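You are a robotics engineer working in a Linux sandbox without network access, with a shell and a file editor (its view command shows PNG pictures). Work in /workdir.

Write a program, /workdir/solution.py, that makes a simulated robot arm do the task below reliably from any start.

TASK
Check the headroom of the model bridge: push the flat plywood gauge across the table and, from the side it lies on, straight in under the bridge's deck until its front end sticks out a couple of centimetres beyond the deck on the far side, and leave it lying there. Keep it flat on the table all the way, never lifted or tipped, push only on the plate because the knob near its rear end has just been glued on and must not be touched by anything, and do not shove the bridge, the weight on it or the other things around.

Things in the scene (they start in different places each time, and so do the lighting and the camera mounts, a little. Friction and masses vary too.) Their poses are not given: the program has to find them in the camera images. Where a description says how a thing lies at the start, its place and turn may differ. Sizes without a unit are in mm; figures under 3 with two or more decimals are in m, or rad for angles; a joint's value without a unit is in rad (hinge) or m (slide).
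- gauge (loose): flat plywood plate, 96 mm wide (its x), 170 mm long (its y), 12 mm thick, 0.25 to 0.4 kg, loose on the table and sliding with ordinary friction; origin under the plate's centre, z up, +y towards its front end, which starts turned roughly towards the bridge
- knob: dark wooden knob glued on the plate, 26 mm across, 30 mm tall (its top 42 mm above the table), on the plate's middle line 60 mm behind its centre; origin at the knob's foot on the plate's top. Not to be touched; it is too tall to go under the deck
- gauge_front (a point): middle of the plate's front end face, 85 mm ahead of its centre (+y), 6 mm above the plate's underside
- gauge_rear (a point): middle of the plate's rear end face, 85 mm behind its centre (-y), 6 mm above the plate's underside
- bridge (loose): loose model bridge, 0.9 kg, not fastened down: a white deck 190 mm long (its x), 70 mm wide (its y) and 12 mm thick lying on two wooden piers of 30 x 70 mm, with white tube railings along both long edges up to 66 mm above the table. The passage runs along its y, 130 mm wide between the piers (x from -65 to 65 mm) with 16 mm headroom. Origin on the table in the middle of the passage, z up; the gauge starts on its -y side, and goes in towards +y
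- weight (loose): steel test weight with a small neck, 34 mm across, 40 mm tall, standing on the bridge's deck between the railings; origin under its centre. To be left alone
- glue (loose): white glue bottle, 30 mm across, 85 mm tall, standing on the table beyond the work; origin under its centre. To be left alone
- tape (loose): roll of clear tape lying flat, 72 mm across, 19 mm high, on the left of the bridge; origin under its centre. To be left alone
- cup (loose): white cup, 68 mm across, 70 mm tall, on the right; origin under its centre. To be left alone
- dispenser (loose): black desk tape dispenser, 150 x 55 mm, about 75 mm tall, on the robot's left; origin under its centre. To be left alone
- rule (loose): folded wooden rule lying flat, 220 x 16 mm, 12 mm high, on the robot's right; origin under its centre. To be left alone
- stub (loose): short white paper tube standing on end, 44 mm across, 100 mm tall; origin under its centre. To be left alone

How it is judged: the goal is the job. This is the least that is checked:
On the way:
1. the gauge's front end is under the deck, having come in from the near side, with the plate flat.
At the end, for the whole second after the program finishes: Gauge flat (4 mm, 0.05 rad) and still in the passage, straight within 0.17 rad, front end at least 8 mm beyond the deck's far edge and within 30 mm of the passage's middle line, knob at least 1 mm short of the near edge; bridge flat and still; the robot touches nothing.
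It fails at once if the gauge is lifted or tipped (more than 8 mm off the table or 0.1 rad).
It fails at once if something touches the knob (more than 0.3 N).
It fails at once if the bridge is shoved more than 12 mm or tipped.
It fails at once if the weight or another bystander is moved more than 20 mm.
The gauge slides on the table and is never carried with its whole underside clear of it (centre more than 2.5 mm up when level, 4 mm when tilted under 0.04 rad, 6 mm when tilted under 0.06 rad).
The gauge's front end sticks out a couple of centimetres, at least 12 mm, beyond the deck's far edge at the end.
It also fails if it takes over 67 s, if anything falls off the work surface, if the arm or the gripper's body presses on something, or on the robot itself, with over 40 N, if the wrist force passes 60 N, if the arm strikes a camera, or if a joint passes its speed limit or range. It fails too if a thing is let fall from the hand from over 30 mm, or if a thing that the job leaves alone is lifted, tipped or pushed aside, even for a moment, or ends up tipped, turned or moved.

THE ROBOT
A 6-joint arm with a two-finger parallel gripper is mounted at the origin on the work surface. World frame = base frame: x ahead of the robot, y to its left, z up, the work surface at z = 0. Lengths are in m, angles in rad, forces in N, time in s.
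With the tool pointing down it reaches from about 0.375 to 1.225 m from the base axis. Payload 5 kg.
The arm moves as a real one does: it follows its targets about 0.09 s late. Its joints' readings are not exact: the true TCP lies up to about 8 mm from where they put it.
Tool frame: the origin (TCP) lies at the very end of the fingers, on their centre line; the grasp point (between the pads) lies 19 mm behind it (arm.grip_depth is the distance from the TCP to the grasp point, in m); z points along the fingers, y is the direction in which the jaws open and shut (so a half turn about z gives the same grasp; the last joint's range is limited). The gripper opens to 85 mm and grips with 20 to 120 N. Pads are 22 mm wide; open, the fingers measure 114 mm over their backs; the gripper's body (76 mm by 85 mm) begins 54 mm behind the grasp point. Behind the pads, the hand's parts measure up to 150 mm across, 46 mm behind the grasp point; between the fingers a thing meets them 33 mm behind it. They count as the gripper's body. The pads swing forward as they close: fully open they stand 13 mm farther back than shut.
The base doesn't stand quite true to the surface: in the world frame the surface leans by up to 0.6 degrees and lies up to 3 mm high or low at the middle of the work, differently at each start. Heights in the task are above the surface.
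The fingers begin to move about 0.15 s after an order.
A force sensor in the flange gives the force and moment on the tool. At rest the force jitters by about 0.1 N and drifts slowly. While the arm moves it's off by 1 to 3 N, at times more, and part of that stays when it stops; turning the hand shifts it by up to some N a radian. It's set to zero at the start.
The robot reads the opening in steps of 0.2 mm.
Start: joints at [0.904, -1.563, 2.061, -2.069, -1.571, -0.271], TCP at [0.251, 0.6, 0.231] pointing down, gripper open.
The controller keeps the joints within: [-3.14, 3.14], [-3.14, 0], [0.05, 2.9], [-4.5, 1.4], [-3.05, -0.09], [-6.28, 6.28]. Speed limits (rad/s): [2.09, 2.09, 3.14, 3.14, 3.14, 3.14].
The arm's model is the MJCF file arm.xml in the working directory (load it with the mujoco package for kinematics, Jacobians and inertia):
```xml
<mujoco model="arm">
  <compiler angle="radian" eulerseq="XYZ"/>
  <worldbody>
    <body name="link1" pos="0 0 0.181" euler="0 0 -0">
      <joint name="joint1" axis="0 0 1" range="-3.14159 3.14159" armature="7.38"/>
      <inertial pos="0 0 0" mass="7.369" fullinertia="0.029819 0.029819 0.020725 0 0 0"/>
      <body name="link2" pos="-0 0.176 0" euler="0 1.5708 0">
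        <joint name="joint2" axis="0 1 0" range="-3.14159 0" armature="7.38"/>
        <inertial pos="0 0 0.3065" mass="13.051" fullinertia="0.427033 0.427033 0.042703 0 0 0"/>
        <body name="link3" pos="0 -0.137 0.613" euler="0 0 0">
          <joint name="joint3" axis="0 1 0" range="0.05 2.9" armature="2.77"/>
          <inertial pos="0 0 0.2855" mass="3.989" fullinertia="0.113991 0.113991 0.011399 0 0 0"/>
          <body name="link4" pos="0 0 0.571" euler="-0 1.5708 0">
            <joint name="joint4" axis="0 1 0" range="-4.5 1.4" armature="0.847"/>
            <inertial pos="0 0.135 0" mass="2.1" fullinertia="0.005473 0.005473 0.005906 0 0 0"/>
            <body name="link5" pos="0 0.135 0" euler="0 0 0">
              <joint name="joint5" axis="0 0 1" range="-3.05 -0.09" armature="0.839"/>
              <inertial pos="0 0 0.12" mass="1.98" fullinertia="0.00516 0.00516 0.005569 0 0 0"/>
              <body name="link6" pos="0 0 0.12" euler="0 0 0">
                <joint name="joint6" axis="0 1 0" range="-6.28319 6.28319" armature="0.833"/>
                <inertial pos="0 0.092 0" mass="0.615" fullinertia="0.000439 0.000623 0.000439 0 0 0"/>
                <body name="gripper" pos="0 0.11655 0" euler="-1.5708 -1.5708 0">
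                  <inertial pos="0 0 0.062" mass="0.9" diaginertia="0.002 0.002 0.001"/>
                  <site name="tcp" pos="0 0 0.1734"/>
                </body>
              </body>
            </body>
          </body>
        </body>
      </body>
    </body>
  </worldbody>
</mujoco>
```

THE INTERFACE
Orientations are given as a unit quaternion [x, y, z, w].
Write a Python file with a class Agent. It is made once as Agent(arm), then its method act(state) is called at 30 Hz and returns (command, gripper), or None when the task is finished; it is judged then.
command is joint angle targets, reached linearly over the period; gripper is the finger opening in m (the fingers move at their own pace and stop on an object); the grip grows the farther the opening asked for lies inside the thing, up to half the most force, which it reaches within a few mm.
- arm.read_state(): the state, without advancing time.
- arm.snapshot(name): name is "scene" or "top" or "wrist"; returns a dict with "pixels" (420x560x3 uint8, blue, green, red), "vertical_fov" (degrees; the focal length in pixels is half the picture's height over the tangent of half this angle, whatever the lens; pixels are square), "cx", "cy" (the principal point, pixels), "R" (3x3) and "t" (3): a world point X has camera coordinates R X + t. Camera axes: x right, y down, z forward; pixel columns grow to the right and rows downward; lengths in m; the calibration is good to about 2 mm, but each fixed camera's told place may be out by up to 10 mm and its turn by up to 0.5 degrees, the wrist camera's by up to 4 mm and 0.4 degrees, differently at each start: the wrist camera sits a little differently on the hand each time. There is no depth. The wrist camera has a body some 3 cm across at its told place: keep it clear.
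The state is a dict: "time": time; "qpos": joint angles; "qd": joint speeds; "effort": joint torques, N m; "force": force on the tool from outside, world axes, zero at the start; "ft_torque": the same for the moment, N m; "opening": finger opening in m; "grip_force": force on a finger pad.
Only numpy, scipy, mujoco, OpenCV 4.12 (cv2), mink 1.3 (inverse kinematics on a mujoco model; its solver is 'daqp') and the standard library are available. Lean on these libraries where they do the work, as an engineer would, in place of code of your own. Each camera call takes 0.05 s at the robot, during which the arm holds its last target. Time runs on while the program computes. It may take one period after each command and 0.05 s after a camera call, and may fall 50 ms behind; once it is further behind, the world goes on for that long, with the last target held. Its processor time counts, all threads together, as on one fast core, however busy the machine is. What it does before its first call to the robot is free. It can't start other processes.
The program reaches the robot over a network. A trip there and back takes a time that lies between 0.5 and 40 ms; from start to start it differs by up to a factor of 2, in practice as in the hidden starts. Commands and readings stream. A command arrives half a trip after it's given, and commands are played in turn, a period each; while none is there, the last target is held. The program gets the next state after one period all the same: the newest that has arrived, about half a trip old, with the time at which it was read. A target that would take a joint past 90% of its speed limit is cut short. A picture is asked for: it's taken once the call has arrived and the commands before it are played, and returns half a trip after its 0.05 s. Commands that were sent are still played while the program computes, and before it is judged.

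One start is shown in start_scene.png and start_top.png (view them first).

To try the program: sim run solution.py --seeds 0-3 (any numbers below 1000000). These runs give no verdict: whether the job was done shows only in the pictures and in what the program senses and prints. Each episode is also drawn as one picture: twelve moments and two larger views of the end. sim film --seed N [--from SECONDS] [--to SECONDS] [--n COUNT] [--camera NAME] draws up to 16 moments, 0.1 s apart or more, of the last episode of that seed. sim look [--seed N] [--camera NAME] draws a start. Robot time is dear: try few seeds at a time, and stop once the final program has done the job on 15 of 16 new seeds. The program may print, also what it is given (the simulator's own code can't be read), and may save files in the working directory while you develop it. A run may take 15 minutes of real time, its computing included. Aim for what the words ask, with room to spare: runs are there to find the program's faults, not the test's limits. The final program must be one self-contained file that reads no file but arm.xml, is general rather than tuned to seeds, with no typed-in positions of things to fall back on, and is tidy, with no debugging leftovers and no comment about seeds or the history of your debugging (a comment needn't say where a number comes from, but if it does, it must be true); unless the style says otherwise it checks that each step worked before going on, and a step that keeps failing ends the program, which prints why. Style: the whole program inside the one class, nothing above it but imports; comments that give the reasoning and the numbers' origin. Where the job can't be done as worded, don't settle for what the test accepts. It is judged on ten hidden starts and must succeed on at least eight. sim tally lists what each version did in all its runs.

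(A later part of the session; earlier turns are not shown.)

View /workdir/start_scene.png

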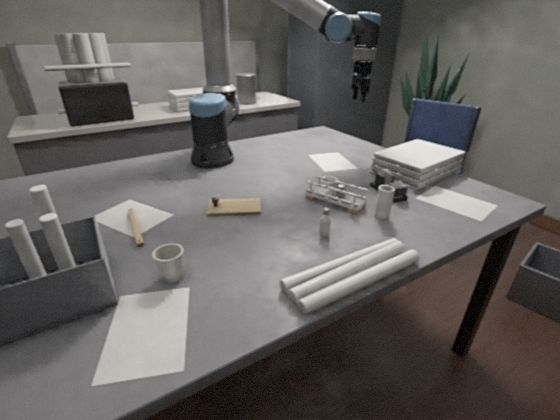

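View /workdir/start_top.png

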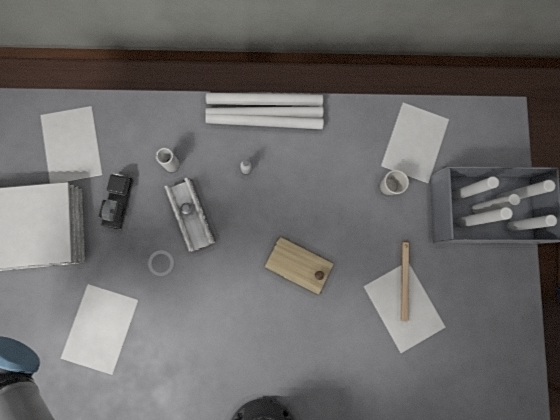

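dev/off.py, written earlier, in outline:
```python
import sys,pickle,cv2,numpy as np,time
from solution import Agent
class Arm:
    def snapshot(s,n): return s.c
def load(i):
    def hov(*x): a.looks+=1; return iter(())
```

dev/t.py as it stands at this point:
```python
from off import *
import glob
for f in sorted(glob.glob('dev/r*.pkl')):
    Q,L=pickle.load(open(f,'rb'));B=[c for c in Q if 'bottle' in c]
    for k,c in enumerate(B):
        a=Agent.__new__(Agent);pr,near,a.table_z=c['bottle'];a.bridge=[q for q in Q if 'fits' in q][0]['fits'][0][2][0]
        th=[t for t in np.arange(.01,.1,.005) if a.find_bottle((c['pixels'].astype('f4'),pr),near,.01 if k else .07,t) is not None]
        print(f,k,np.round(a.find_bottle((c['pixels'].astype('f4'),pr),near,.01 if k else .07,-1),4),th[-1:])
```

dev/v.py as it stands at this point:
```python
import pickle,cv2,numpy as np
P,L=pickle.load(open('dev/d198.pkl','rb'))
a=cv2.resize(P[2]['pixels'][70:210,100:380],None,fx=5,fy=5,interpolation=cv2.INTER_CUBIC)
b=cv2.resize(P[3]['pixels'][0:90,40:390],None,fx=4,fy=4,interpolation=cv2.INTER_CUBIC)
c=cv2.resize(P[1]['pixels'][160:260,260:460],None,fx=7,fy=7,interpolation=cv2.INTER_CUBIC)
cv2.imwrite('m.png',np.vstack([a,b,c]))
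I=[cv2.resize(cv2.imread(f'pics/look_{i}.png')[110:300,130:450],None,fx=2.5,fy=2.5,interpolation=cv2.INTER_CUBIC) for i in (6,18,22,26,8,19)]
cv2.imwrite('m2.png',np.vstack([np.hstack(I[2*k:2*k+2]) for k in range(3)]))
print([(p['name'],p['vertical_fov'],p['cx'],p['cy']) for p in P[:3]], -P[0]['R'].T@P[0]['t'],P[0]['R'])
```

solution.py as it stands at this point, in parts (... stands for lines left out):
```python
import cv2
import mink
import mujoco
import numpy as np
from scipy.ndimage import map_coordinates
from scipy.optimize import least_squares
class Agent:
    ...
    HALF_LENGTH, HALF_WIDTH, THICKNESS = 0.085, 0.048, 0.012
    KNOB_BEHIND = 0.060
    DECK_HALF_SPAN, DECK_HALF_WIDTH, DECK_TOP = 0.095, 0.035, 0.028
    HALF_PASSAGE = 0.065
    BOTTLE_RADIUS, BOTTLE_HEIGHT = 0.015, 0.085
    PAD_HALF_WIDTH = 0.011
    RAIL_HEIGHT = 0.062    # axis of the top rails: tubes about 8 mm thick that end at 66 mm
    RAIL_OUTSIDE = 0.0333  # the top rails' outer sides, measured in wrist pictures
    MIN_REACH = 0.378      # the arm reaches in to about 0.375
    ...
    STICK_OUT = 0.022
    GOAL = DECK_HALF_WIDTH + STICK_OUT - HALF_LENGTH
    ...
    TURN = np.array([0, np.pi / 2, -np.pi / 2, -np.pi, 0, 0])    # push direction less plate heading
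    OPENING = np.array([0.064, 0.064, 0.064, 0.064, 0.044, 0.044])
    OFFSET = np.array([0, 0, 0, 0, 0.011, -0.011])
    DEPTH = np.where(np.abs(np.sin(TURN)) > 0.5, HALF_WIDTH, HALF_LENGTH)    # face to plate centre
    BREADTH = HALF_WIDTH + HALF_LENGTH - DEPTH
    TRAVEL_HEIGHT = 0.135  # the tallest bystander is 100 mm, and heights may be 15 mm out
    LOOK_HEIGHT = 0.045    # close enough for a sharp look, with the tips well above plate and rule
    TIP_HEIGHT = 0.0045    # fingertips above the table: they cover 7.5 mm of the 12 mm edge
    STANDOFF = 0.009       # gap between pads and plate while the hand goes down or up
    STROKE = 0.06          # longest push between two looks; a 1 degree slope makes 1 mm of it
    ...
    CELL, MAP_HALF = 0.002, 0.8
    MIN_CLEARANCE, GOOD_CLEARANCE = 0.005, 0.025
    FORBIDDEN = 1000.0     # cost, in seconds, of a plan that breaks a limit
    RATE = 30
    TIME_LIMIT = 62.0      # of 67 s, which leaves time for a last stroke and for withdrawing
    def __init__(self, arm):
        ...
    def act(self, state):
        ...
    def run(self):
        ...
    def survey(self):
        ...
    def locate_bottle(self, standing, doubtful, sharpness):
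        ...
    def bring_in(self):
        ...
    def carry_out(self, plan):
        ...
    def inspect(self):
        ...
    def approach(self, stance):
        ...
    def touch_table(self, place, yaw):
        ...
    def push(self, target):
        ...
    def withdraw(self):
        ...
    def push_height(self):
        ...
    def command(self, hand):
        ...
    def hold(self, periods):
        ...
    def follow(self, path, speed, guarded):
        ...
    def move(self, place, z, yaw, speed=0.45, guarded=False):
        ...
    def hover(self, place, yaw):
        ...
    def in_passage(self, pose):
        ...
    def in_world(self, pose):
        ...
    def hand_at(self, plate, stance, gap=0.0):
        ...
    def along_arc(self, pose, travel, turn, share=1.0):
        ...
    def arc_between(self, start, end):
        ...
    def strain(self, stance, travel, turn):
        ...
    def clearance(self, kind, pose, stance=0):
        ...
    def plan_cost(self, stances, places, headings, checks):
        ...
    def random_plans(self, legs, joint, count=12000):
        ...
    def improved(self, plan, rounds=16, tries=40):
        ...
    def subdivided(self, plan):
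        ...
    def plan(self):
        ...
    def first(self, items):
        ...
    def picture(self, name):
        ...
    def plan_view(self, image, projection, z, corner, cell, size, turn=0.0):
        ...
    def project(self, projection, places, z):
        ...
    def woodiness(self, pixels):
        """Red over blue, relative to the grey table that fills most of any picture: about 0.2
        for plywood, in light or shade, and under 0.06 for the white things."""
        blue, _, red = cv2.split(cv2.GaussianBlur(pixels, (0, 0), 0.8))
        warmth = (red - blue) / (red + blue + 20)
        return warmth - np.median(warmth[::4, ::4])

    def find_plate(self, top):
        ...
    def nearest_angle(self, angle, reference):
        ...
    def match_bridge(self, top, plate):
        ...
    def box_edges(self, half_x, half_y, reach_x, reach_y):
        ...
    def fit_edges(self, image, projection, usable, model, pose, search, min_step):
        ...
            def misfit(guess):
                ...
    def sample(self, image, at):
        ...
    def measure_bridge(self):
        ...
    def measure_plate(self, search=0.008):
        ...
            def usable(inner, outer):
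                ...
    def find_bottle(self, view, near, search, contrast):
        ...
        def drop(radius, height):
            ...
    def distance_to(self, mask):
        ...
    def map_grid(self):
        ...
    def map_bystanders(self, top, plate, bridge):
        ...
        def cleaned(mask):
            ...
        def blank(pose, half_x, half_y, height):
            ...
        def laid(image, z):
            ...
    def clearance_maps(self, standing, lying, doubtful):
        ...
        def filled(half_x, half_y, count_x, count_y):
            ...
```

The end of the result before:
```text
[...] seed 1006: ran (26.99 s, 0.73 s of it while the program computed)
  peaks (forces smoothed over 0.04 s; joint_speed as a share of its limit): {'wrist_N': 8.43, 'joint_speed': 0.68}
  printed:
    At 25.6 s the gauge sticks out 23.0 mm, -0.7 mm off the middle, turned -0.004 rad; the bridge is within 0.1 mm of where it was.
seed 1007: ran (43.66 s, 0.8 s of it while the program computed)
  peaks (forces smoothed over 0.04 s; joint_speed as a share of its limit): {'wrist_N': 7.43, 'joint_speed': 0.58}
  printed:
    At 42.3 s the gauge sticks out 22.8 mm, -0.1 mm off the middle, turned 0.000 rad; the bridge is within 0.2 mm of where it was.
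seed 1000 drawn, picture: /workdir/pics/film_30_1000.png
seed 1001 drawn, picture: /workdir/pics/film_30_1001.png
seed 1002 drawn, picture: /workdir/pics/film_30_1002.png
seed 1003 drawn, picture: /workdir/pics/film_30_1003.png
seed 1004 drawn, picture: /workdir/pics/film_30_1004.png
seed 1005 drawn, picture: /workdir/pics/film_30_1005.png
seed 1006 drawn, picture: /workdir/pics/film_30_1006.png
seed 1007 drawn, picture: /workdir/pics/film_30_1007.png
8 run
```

```bash
cd /workdir; cat > dev/ends.py <<'E'
import sys,glob,cv2,numpy as np,subprocess,re
I=[]
for s in range(int(sys.argv[1]),int(sys.argv[2])+1):
    f=cv2.imread(sorted(glob.glob(f'pics/film_*_{s}.png'))[-1]);w=f[675:,:600];t=cv2.resize(f[675:,600:],(560,420))
    o=subprocess.run(['sim','look','--seed',str(s),'--camera','top'],capture_output=True,text=True).stdout;a=cv2.imread(o.split()[-1])
    d=np.clip(np.abs(cv2.GaussianBlur(a.astype('f4')-t,(0,0),1))*4,0,255).astype('u1')
    w=cv2.resize(w,(333,250));cv2.putText(w,str(s),(5,20),0,.7,(0,255,255),2)
    I.append(np.hstack([a[90:340,100:460],d[90:340,100:460],w]))
cv2.imwrite('m.png',np.vstack([np.hstack(I[k:k+2]) for k in range(0,len(I),2)]))
E
python dev/ends.py 1000 1007; cat > dev/t.py <<'E'
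from off import *
a=Agent(arm);a.hand=np.array([0,0,0,1.2]);o=[]
for i in range(32,132,2):
    arm.c=dict(P[0],pixels=cv2.imread(f'pics/look_{i}.png'));top=a.picture('top');p=a.find_plate(top);w=a.woodiness(top[0]);u,v=a.project(top[1],np.array(p[0]),.012)
    o.append((w[int(v),int(u)],np.median(w[125:160,405:435]),np.median(w[200:250,20:60])))
print(np.min(o,0),np.median(o,0),np.max(o,0))
E
python dev/t.py
```

View /workdir/m.png

```text
[0.122 0.001 0.001] [0.146 0.017 0.017] [0.178 0.037 0.038]
```

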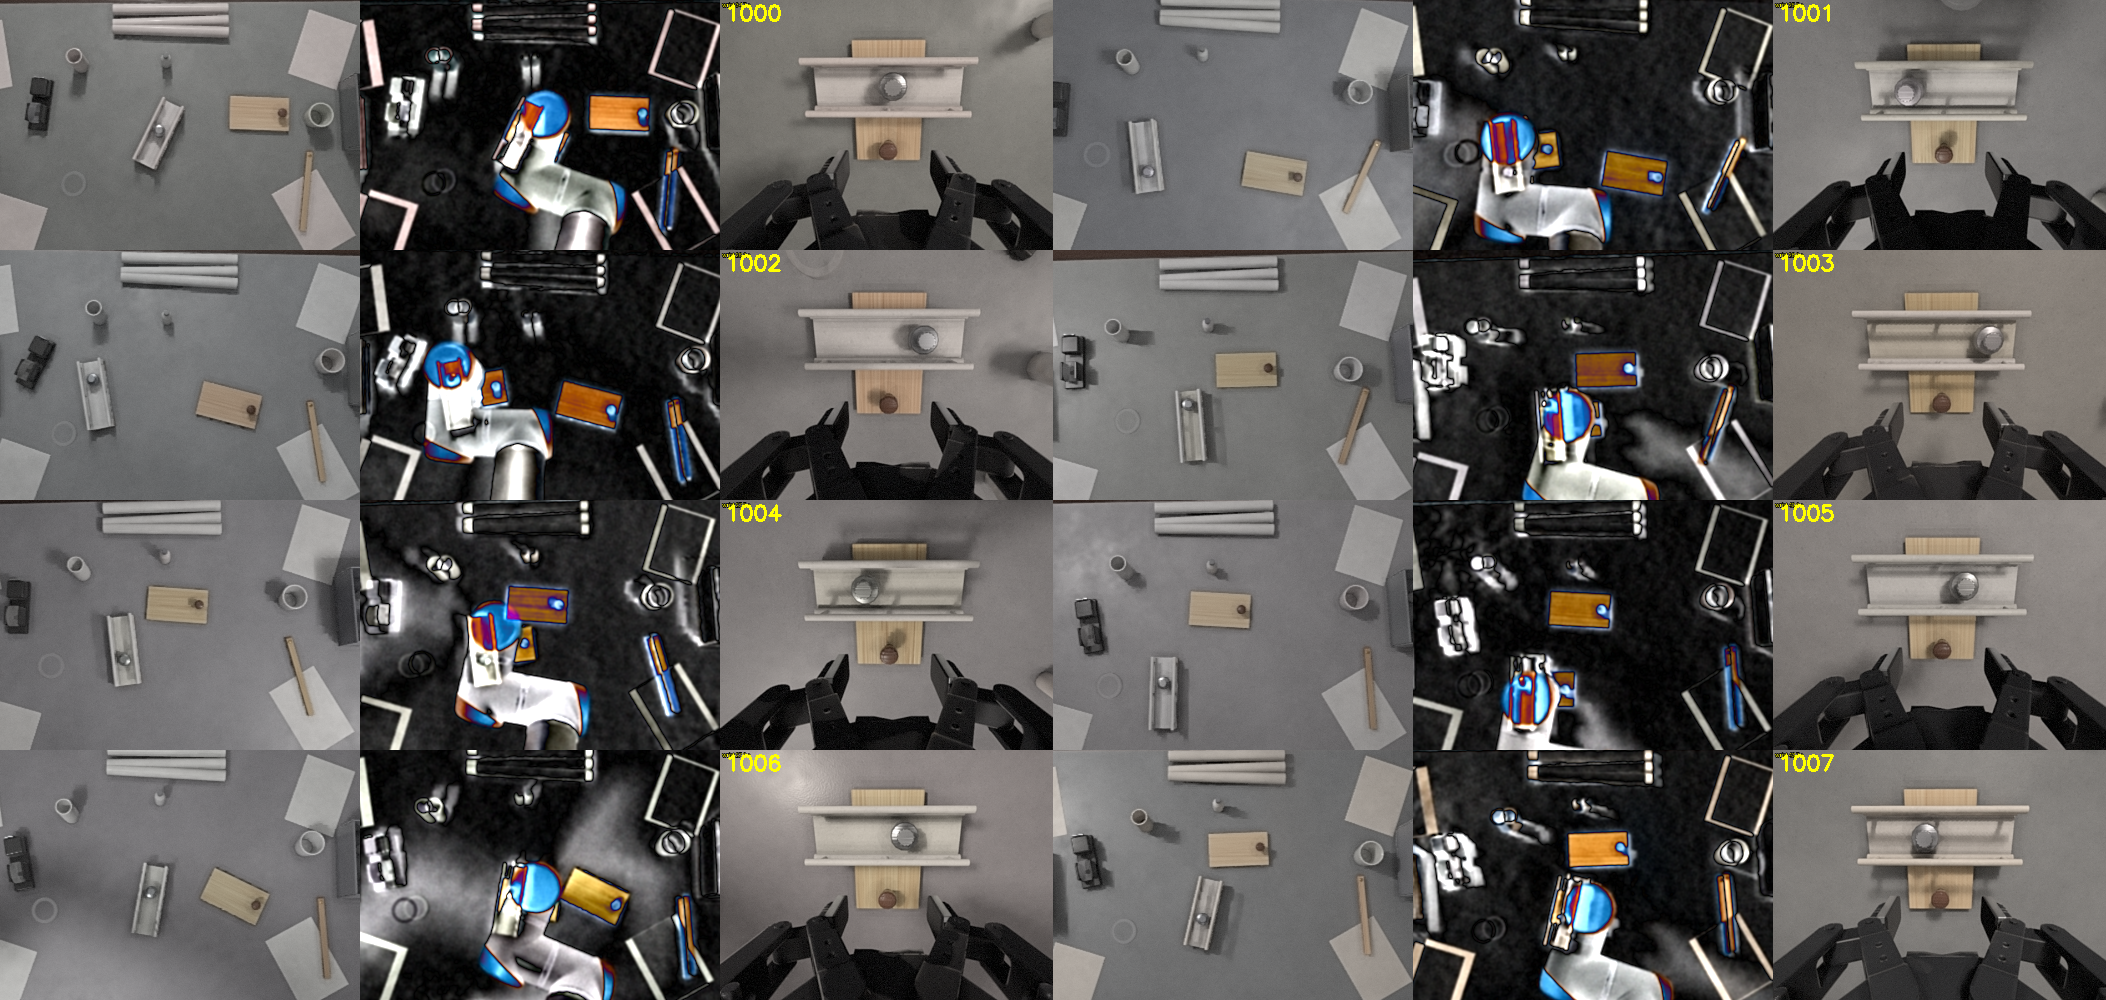

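```bash
cd /workdir; python - <<'E'
s=open('solution.py').read()
a='''relative to the grey table that fills most of any picture: about 0.2
        for plywood, in light or shade, and under 0.06 for the white things."""'''
assert a in s
s=s.replace(a,'''relative to the grey table that fills most of the top picture: in samples,
        0.12 to 0.18 for the plywood and under 0.04 for paper."""''')
open('solution.py','w').write(s)
s=open('dev/ends.py').read()
s=s.replace("    d=np.clip","""    g=lambda x:cv2.GaussianBlur(x.mean(2).astype('f4'),(0,0),1.5);m=np.ones((420,560),'u1');m[150:,110:400]=0;m[300:,:]=0
    (dx,dy),_=cv2.phaseCorrelate(g(a)[:170],g(t)[:170]);W=cv2.findTransformECC(g(a),g(t),np.float32([[1,0,dx],[0,1,dy]]),cv2.MOTION_AFFINE,(3,50,1e-6),m,1)[1];t=cv2.warpAffine(t,W,(560,420),flags=17)
    d=np.clip""")
open('dev/ends.py','w').write(s)
E
sim run solution.py --seeds 1008-1015 | grep -v drawn; python dev/ends.py 1000 1007; cp m.png m2.png; python dev/ends.py 1008 1015; sim tally
```

View /workdir/m2.png

View /workdir/m.png

```text
seed 1008: ran (34.79 s, 0.47 s of it while the program computed)
  peaks (forces smoothed over 0.04 s; joint_speed as a share of its limit): {'wrist_N': 5.47, 'joint_speed': 0.68}
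  printed:
    At 33.4 s the gauge sticks out 22.8 mm, 0.5 mm off the middle, turned 0.001 rad; the bridge is within 0.1 mm of where it was.
seed 1009: ran (22.15 s, 0.44 s of it while the program computed)
  peaks (forces smoothed over 0.04 s; joint_speed as a share of its limit): {'wrist_N': 4.83, 'joint_speed': 0.63}
  printed:
    At 20.8 s the gauge sticks out 21.9 mm, 0.3 mm off the middle, turned -0.001 rad; the bridge is within 0.1 mm of where it was.
seed 1010: ran (26.57 s, 0.65 s of it while the program computed)
  peaks (forces smoothed over 0.04 s; joint_speed as a share of its limit): {'wrist_N': 7.29, 'joint_speed': 0.64}
  printed:
    At 25.2 s the gauge sticks out 23.2 mm, -0.4 mm off the middle, turned 0.000 rad; the bridge is within 0.1 mm of where it was.
seed 1011: ran (23.18 s, 0.33 s of it while the program computed)
  peaks (forces smoothed over 0.04 s; joint_speed as a share of its limit): {'wrist_N': 9.26, 'joint_speed': 0.66}
  printed:
    At 21.8 s the gauge sticks out 23.2 mm, -2.1 mm off the middle, turned -0.004 rad; the bridge is within 0.1 mm of where it was.
seed 1012: ran (28.65 s, 0.42 s of it while the program computed)
  peaks (forces smoothed over 0.04 s; joint_speed as a share of its limit): {'wrist_N': 6.82, 'joint_speed': 0.68}
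  printed:
    At 27.3 s the gauge sticks out 23.2 mm, 0.4 mm off the middle, turned 0.004 rad; the bridge is within 0.1 mm of where it was.
seed 1013: ran (28.42 s, 0.66 s of it while the program computed)
  peaks (forces smoothed over 0.04 s; joint_speed as a share of its limit): {'wrist_N': 6.98, 'joint_speed': 0.79}
  printed:
    At 27.1 s the gauge sticks out 22.6 mm, -3.1 mm off the middle, turned -0.005 rad; the bridge is within 0.1 mm of where it was.
seed 1014: ran (28.65 s, 0.47 s of it while the program computed)
  peaks (forces smoothed over 0.04 s; joint_speed as a share of its limit): {'wrist_N': 7.22, 'joint_speed': 0.7}
  printed:
    At 27.3 s the gauge sticks out 22.3 mm, -0.1 mm off the middle, turned 0.001 rad; the bridge is within 0.1 mm of where it was.
seed 1015: ran (26.33 s, 0.6 s of it while the program computed)
  peaks (forces smoothed over 0.04 s; joint_speed as a share of its limit): {'wrist_N': 7.16, 'joint_speed': 0.63}
  printed:
    At 25.0 s the gauge sticks out 22.6 mm, -0.8 mm off the middle, turned -0.008 rad; the bridge is within 0.1 mm of where it was.
8 run
version 1, dev/p0.py: 1 runs, on seeds 2; peak wrist force 0 N, highest fall 0 mm, largest shift of a thing to be left alone 0 mm
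version 2, dev/p1.py: 1 runs, on seeds 7; peak wrist force 50 N, highest fall 0 mm, largest shift of a thing to be left alone 0 mm
version 3, dev/dbg.py: 1 runs, on seeds 24; peak wrist force 2 N, highest fall 0 mm, largest shift of a thing to be left alone 0 mm
version 4, dev/dbg.py: 2 runs, on seeds 24,122; peak wrist force 2 N, highest fall 0 mm, largest shift of a thing to be left alone 0 mm
version 5, dev/dbg.py: 2 runs, on seeds 24,122; peak wrist force 2 N, highest fall 0 mm, largest shift of a thing to be left alone 0 mm
version 6, dev/dbg.py: 2 runs, on seeds 24,122; peak wrist force 9 N, highest fall 0 mm, largest shift of a thing to be left alone 0 mm
version 7, dev/dbg.py: 4 runs, on seeds 54,75,84,92; peak wrist force 11 N, highest fall 0 mm, largest shift of a thing to be left alone 0 mm
version 8, dev/dbg.py: 3 runs, on seeds 14,75,84; peak wrist force 13 N, highest fall 0 mm, largest shift of a thing to be left alone 0 mm
version 9, dev/dbg.py: 6 runs, on seeds 14,79,200-203; peak wrist force 8 N, highest fall 0 mm, largest shift of a thing to be left alone 0 mm
version 10, solution.py: 8 runs, on seeds 1000-1007; peak wrist force 13 N, highest fall 0 mm, largest shift of a thing to be left alone 0 mm
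version 11, solution.py as it stands: 8 runs, on seeds 1008-1015; peak wrist force 9 N, highest fall 0 mm, largest shift of a thing to be left alone 0 mm
```

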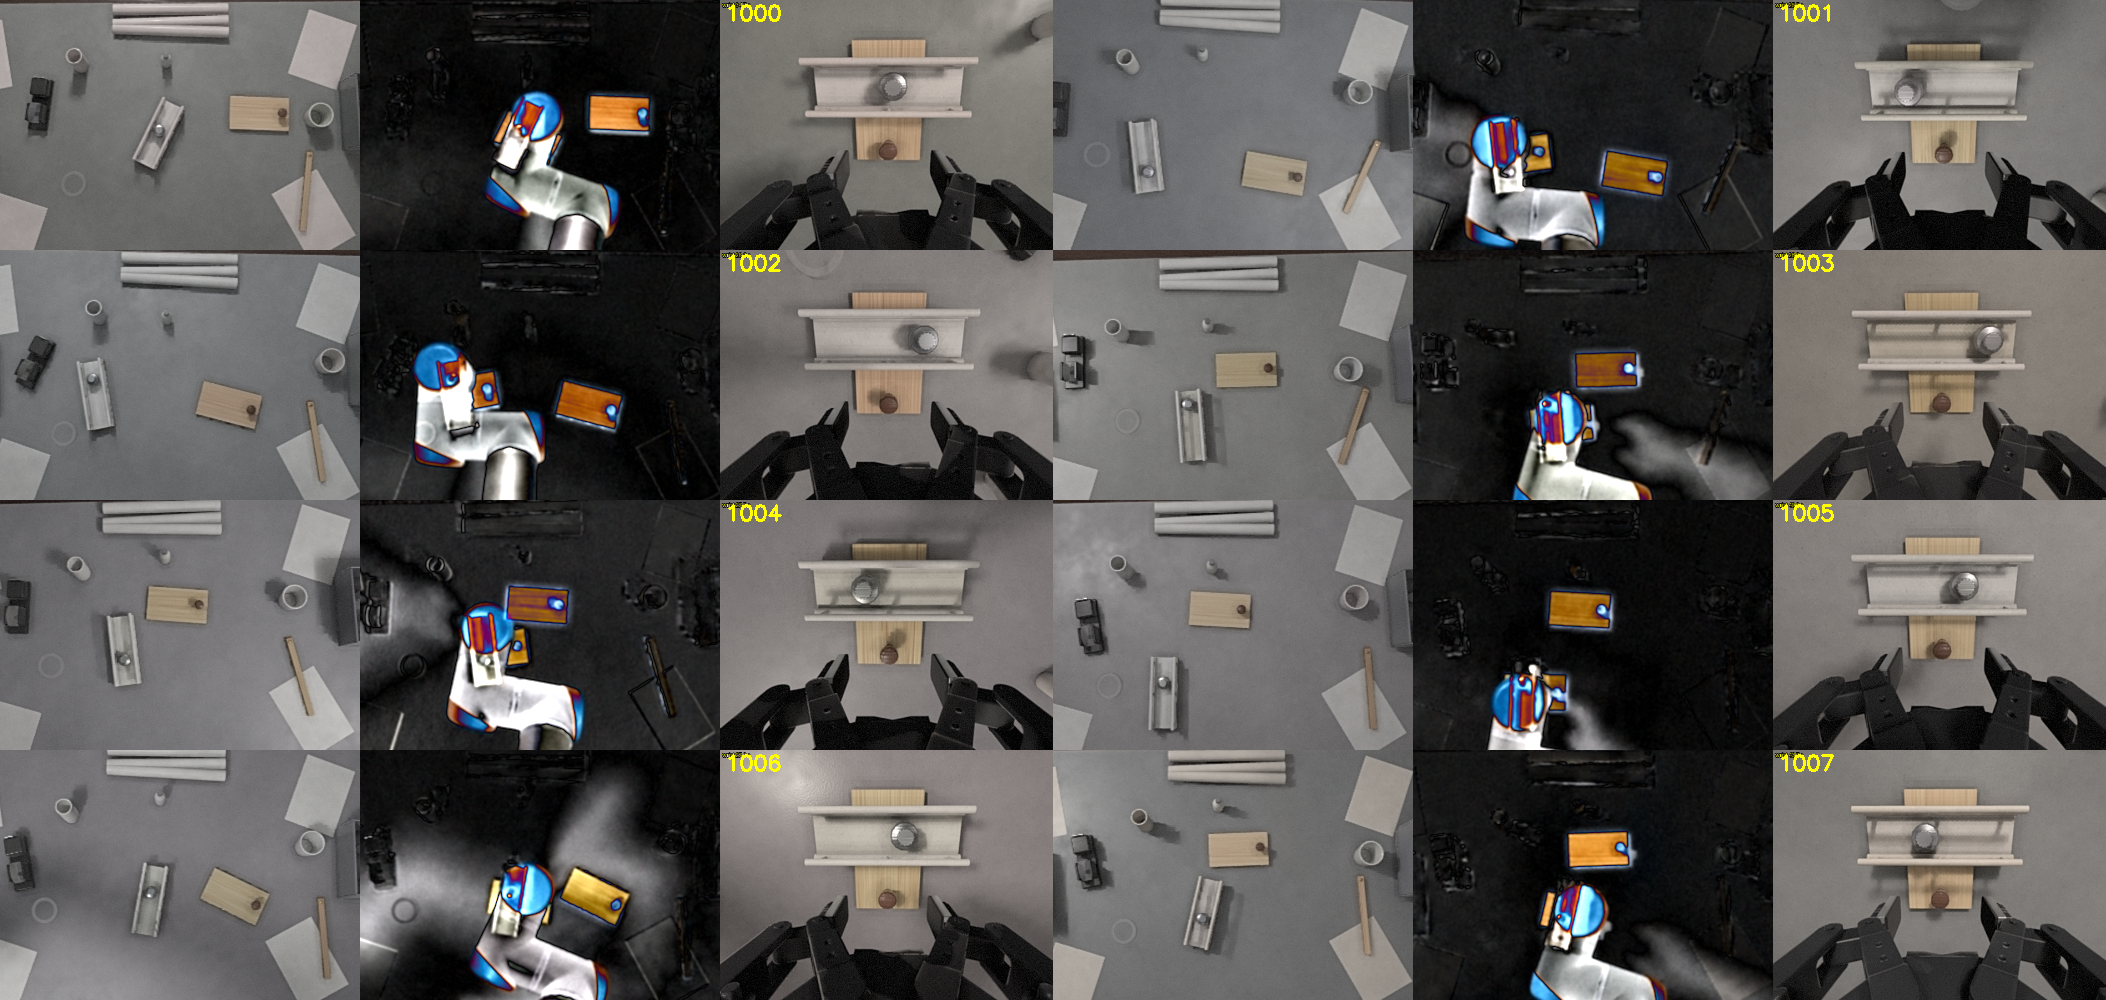

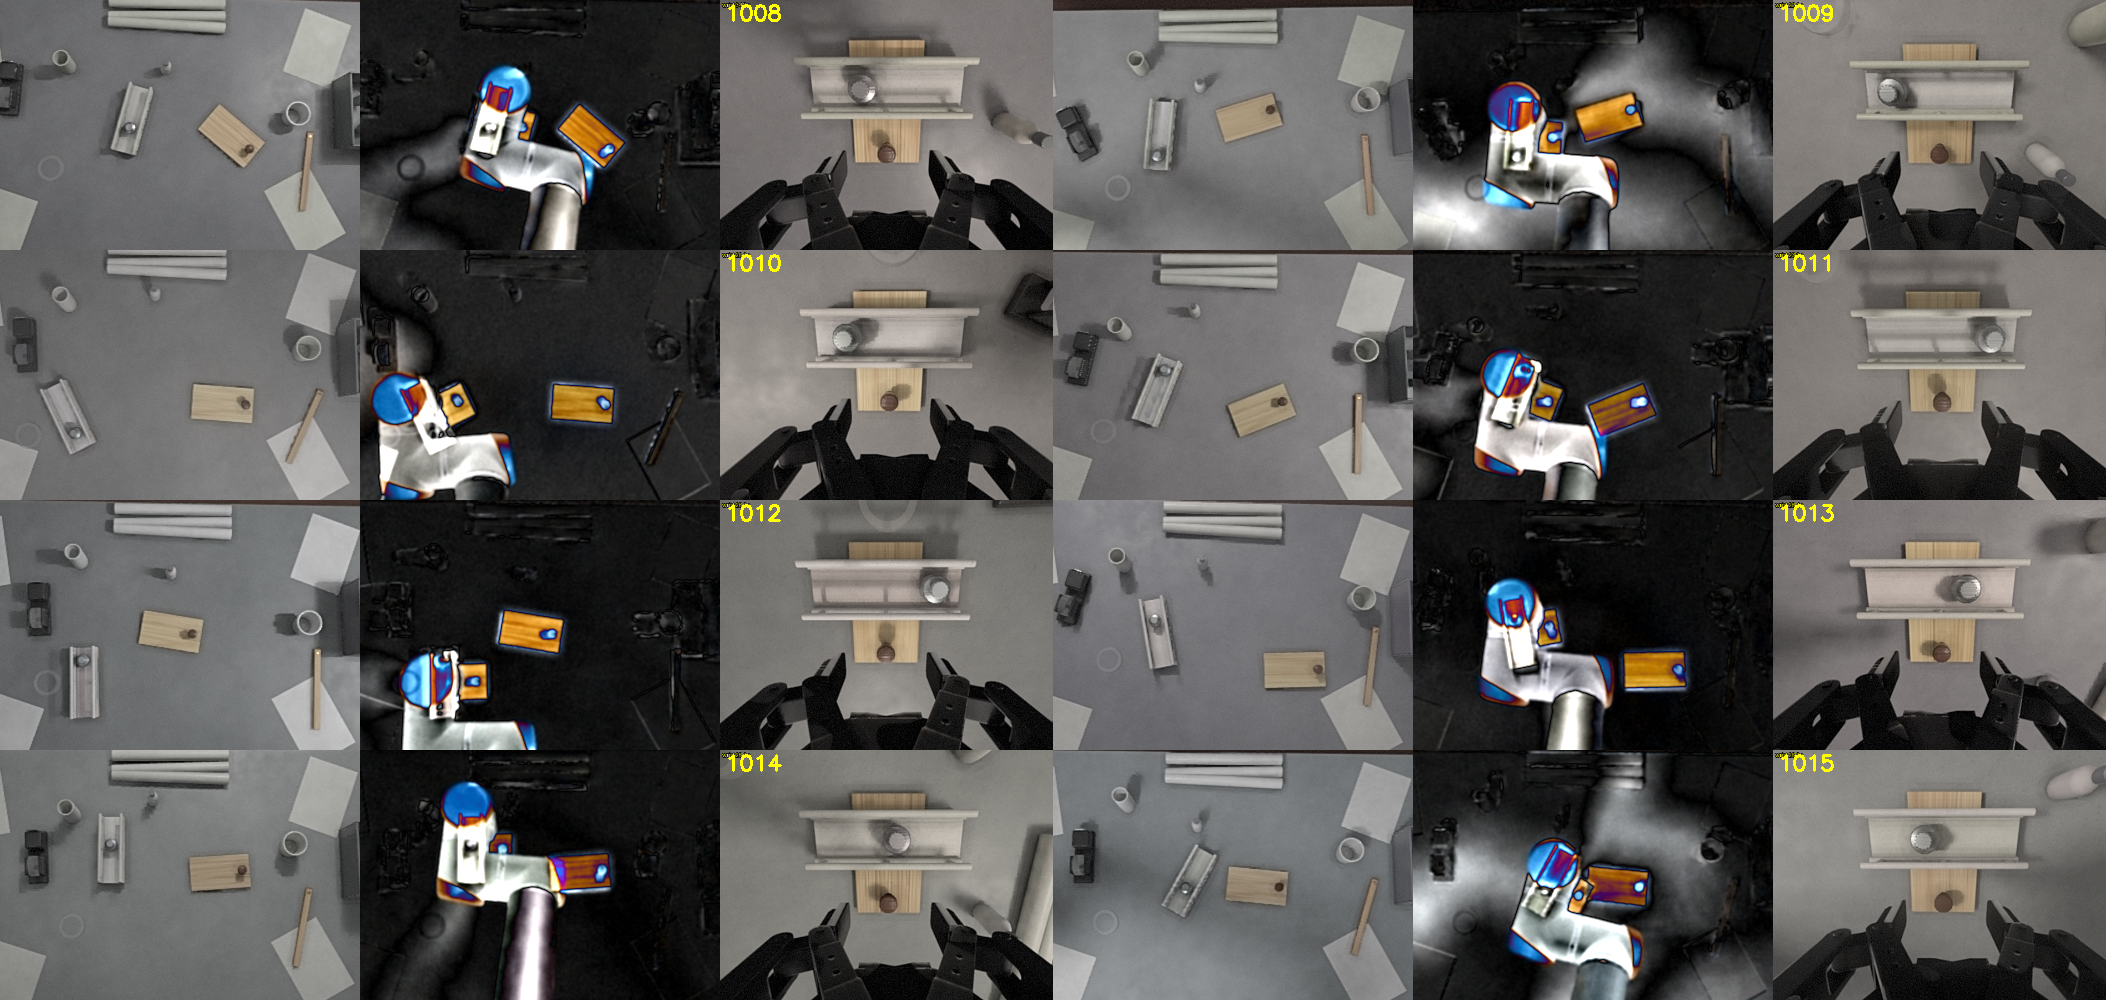

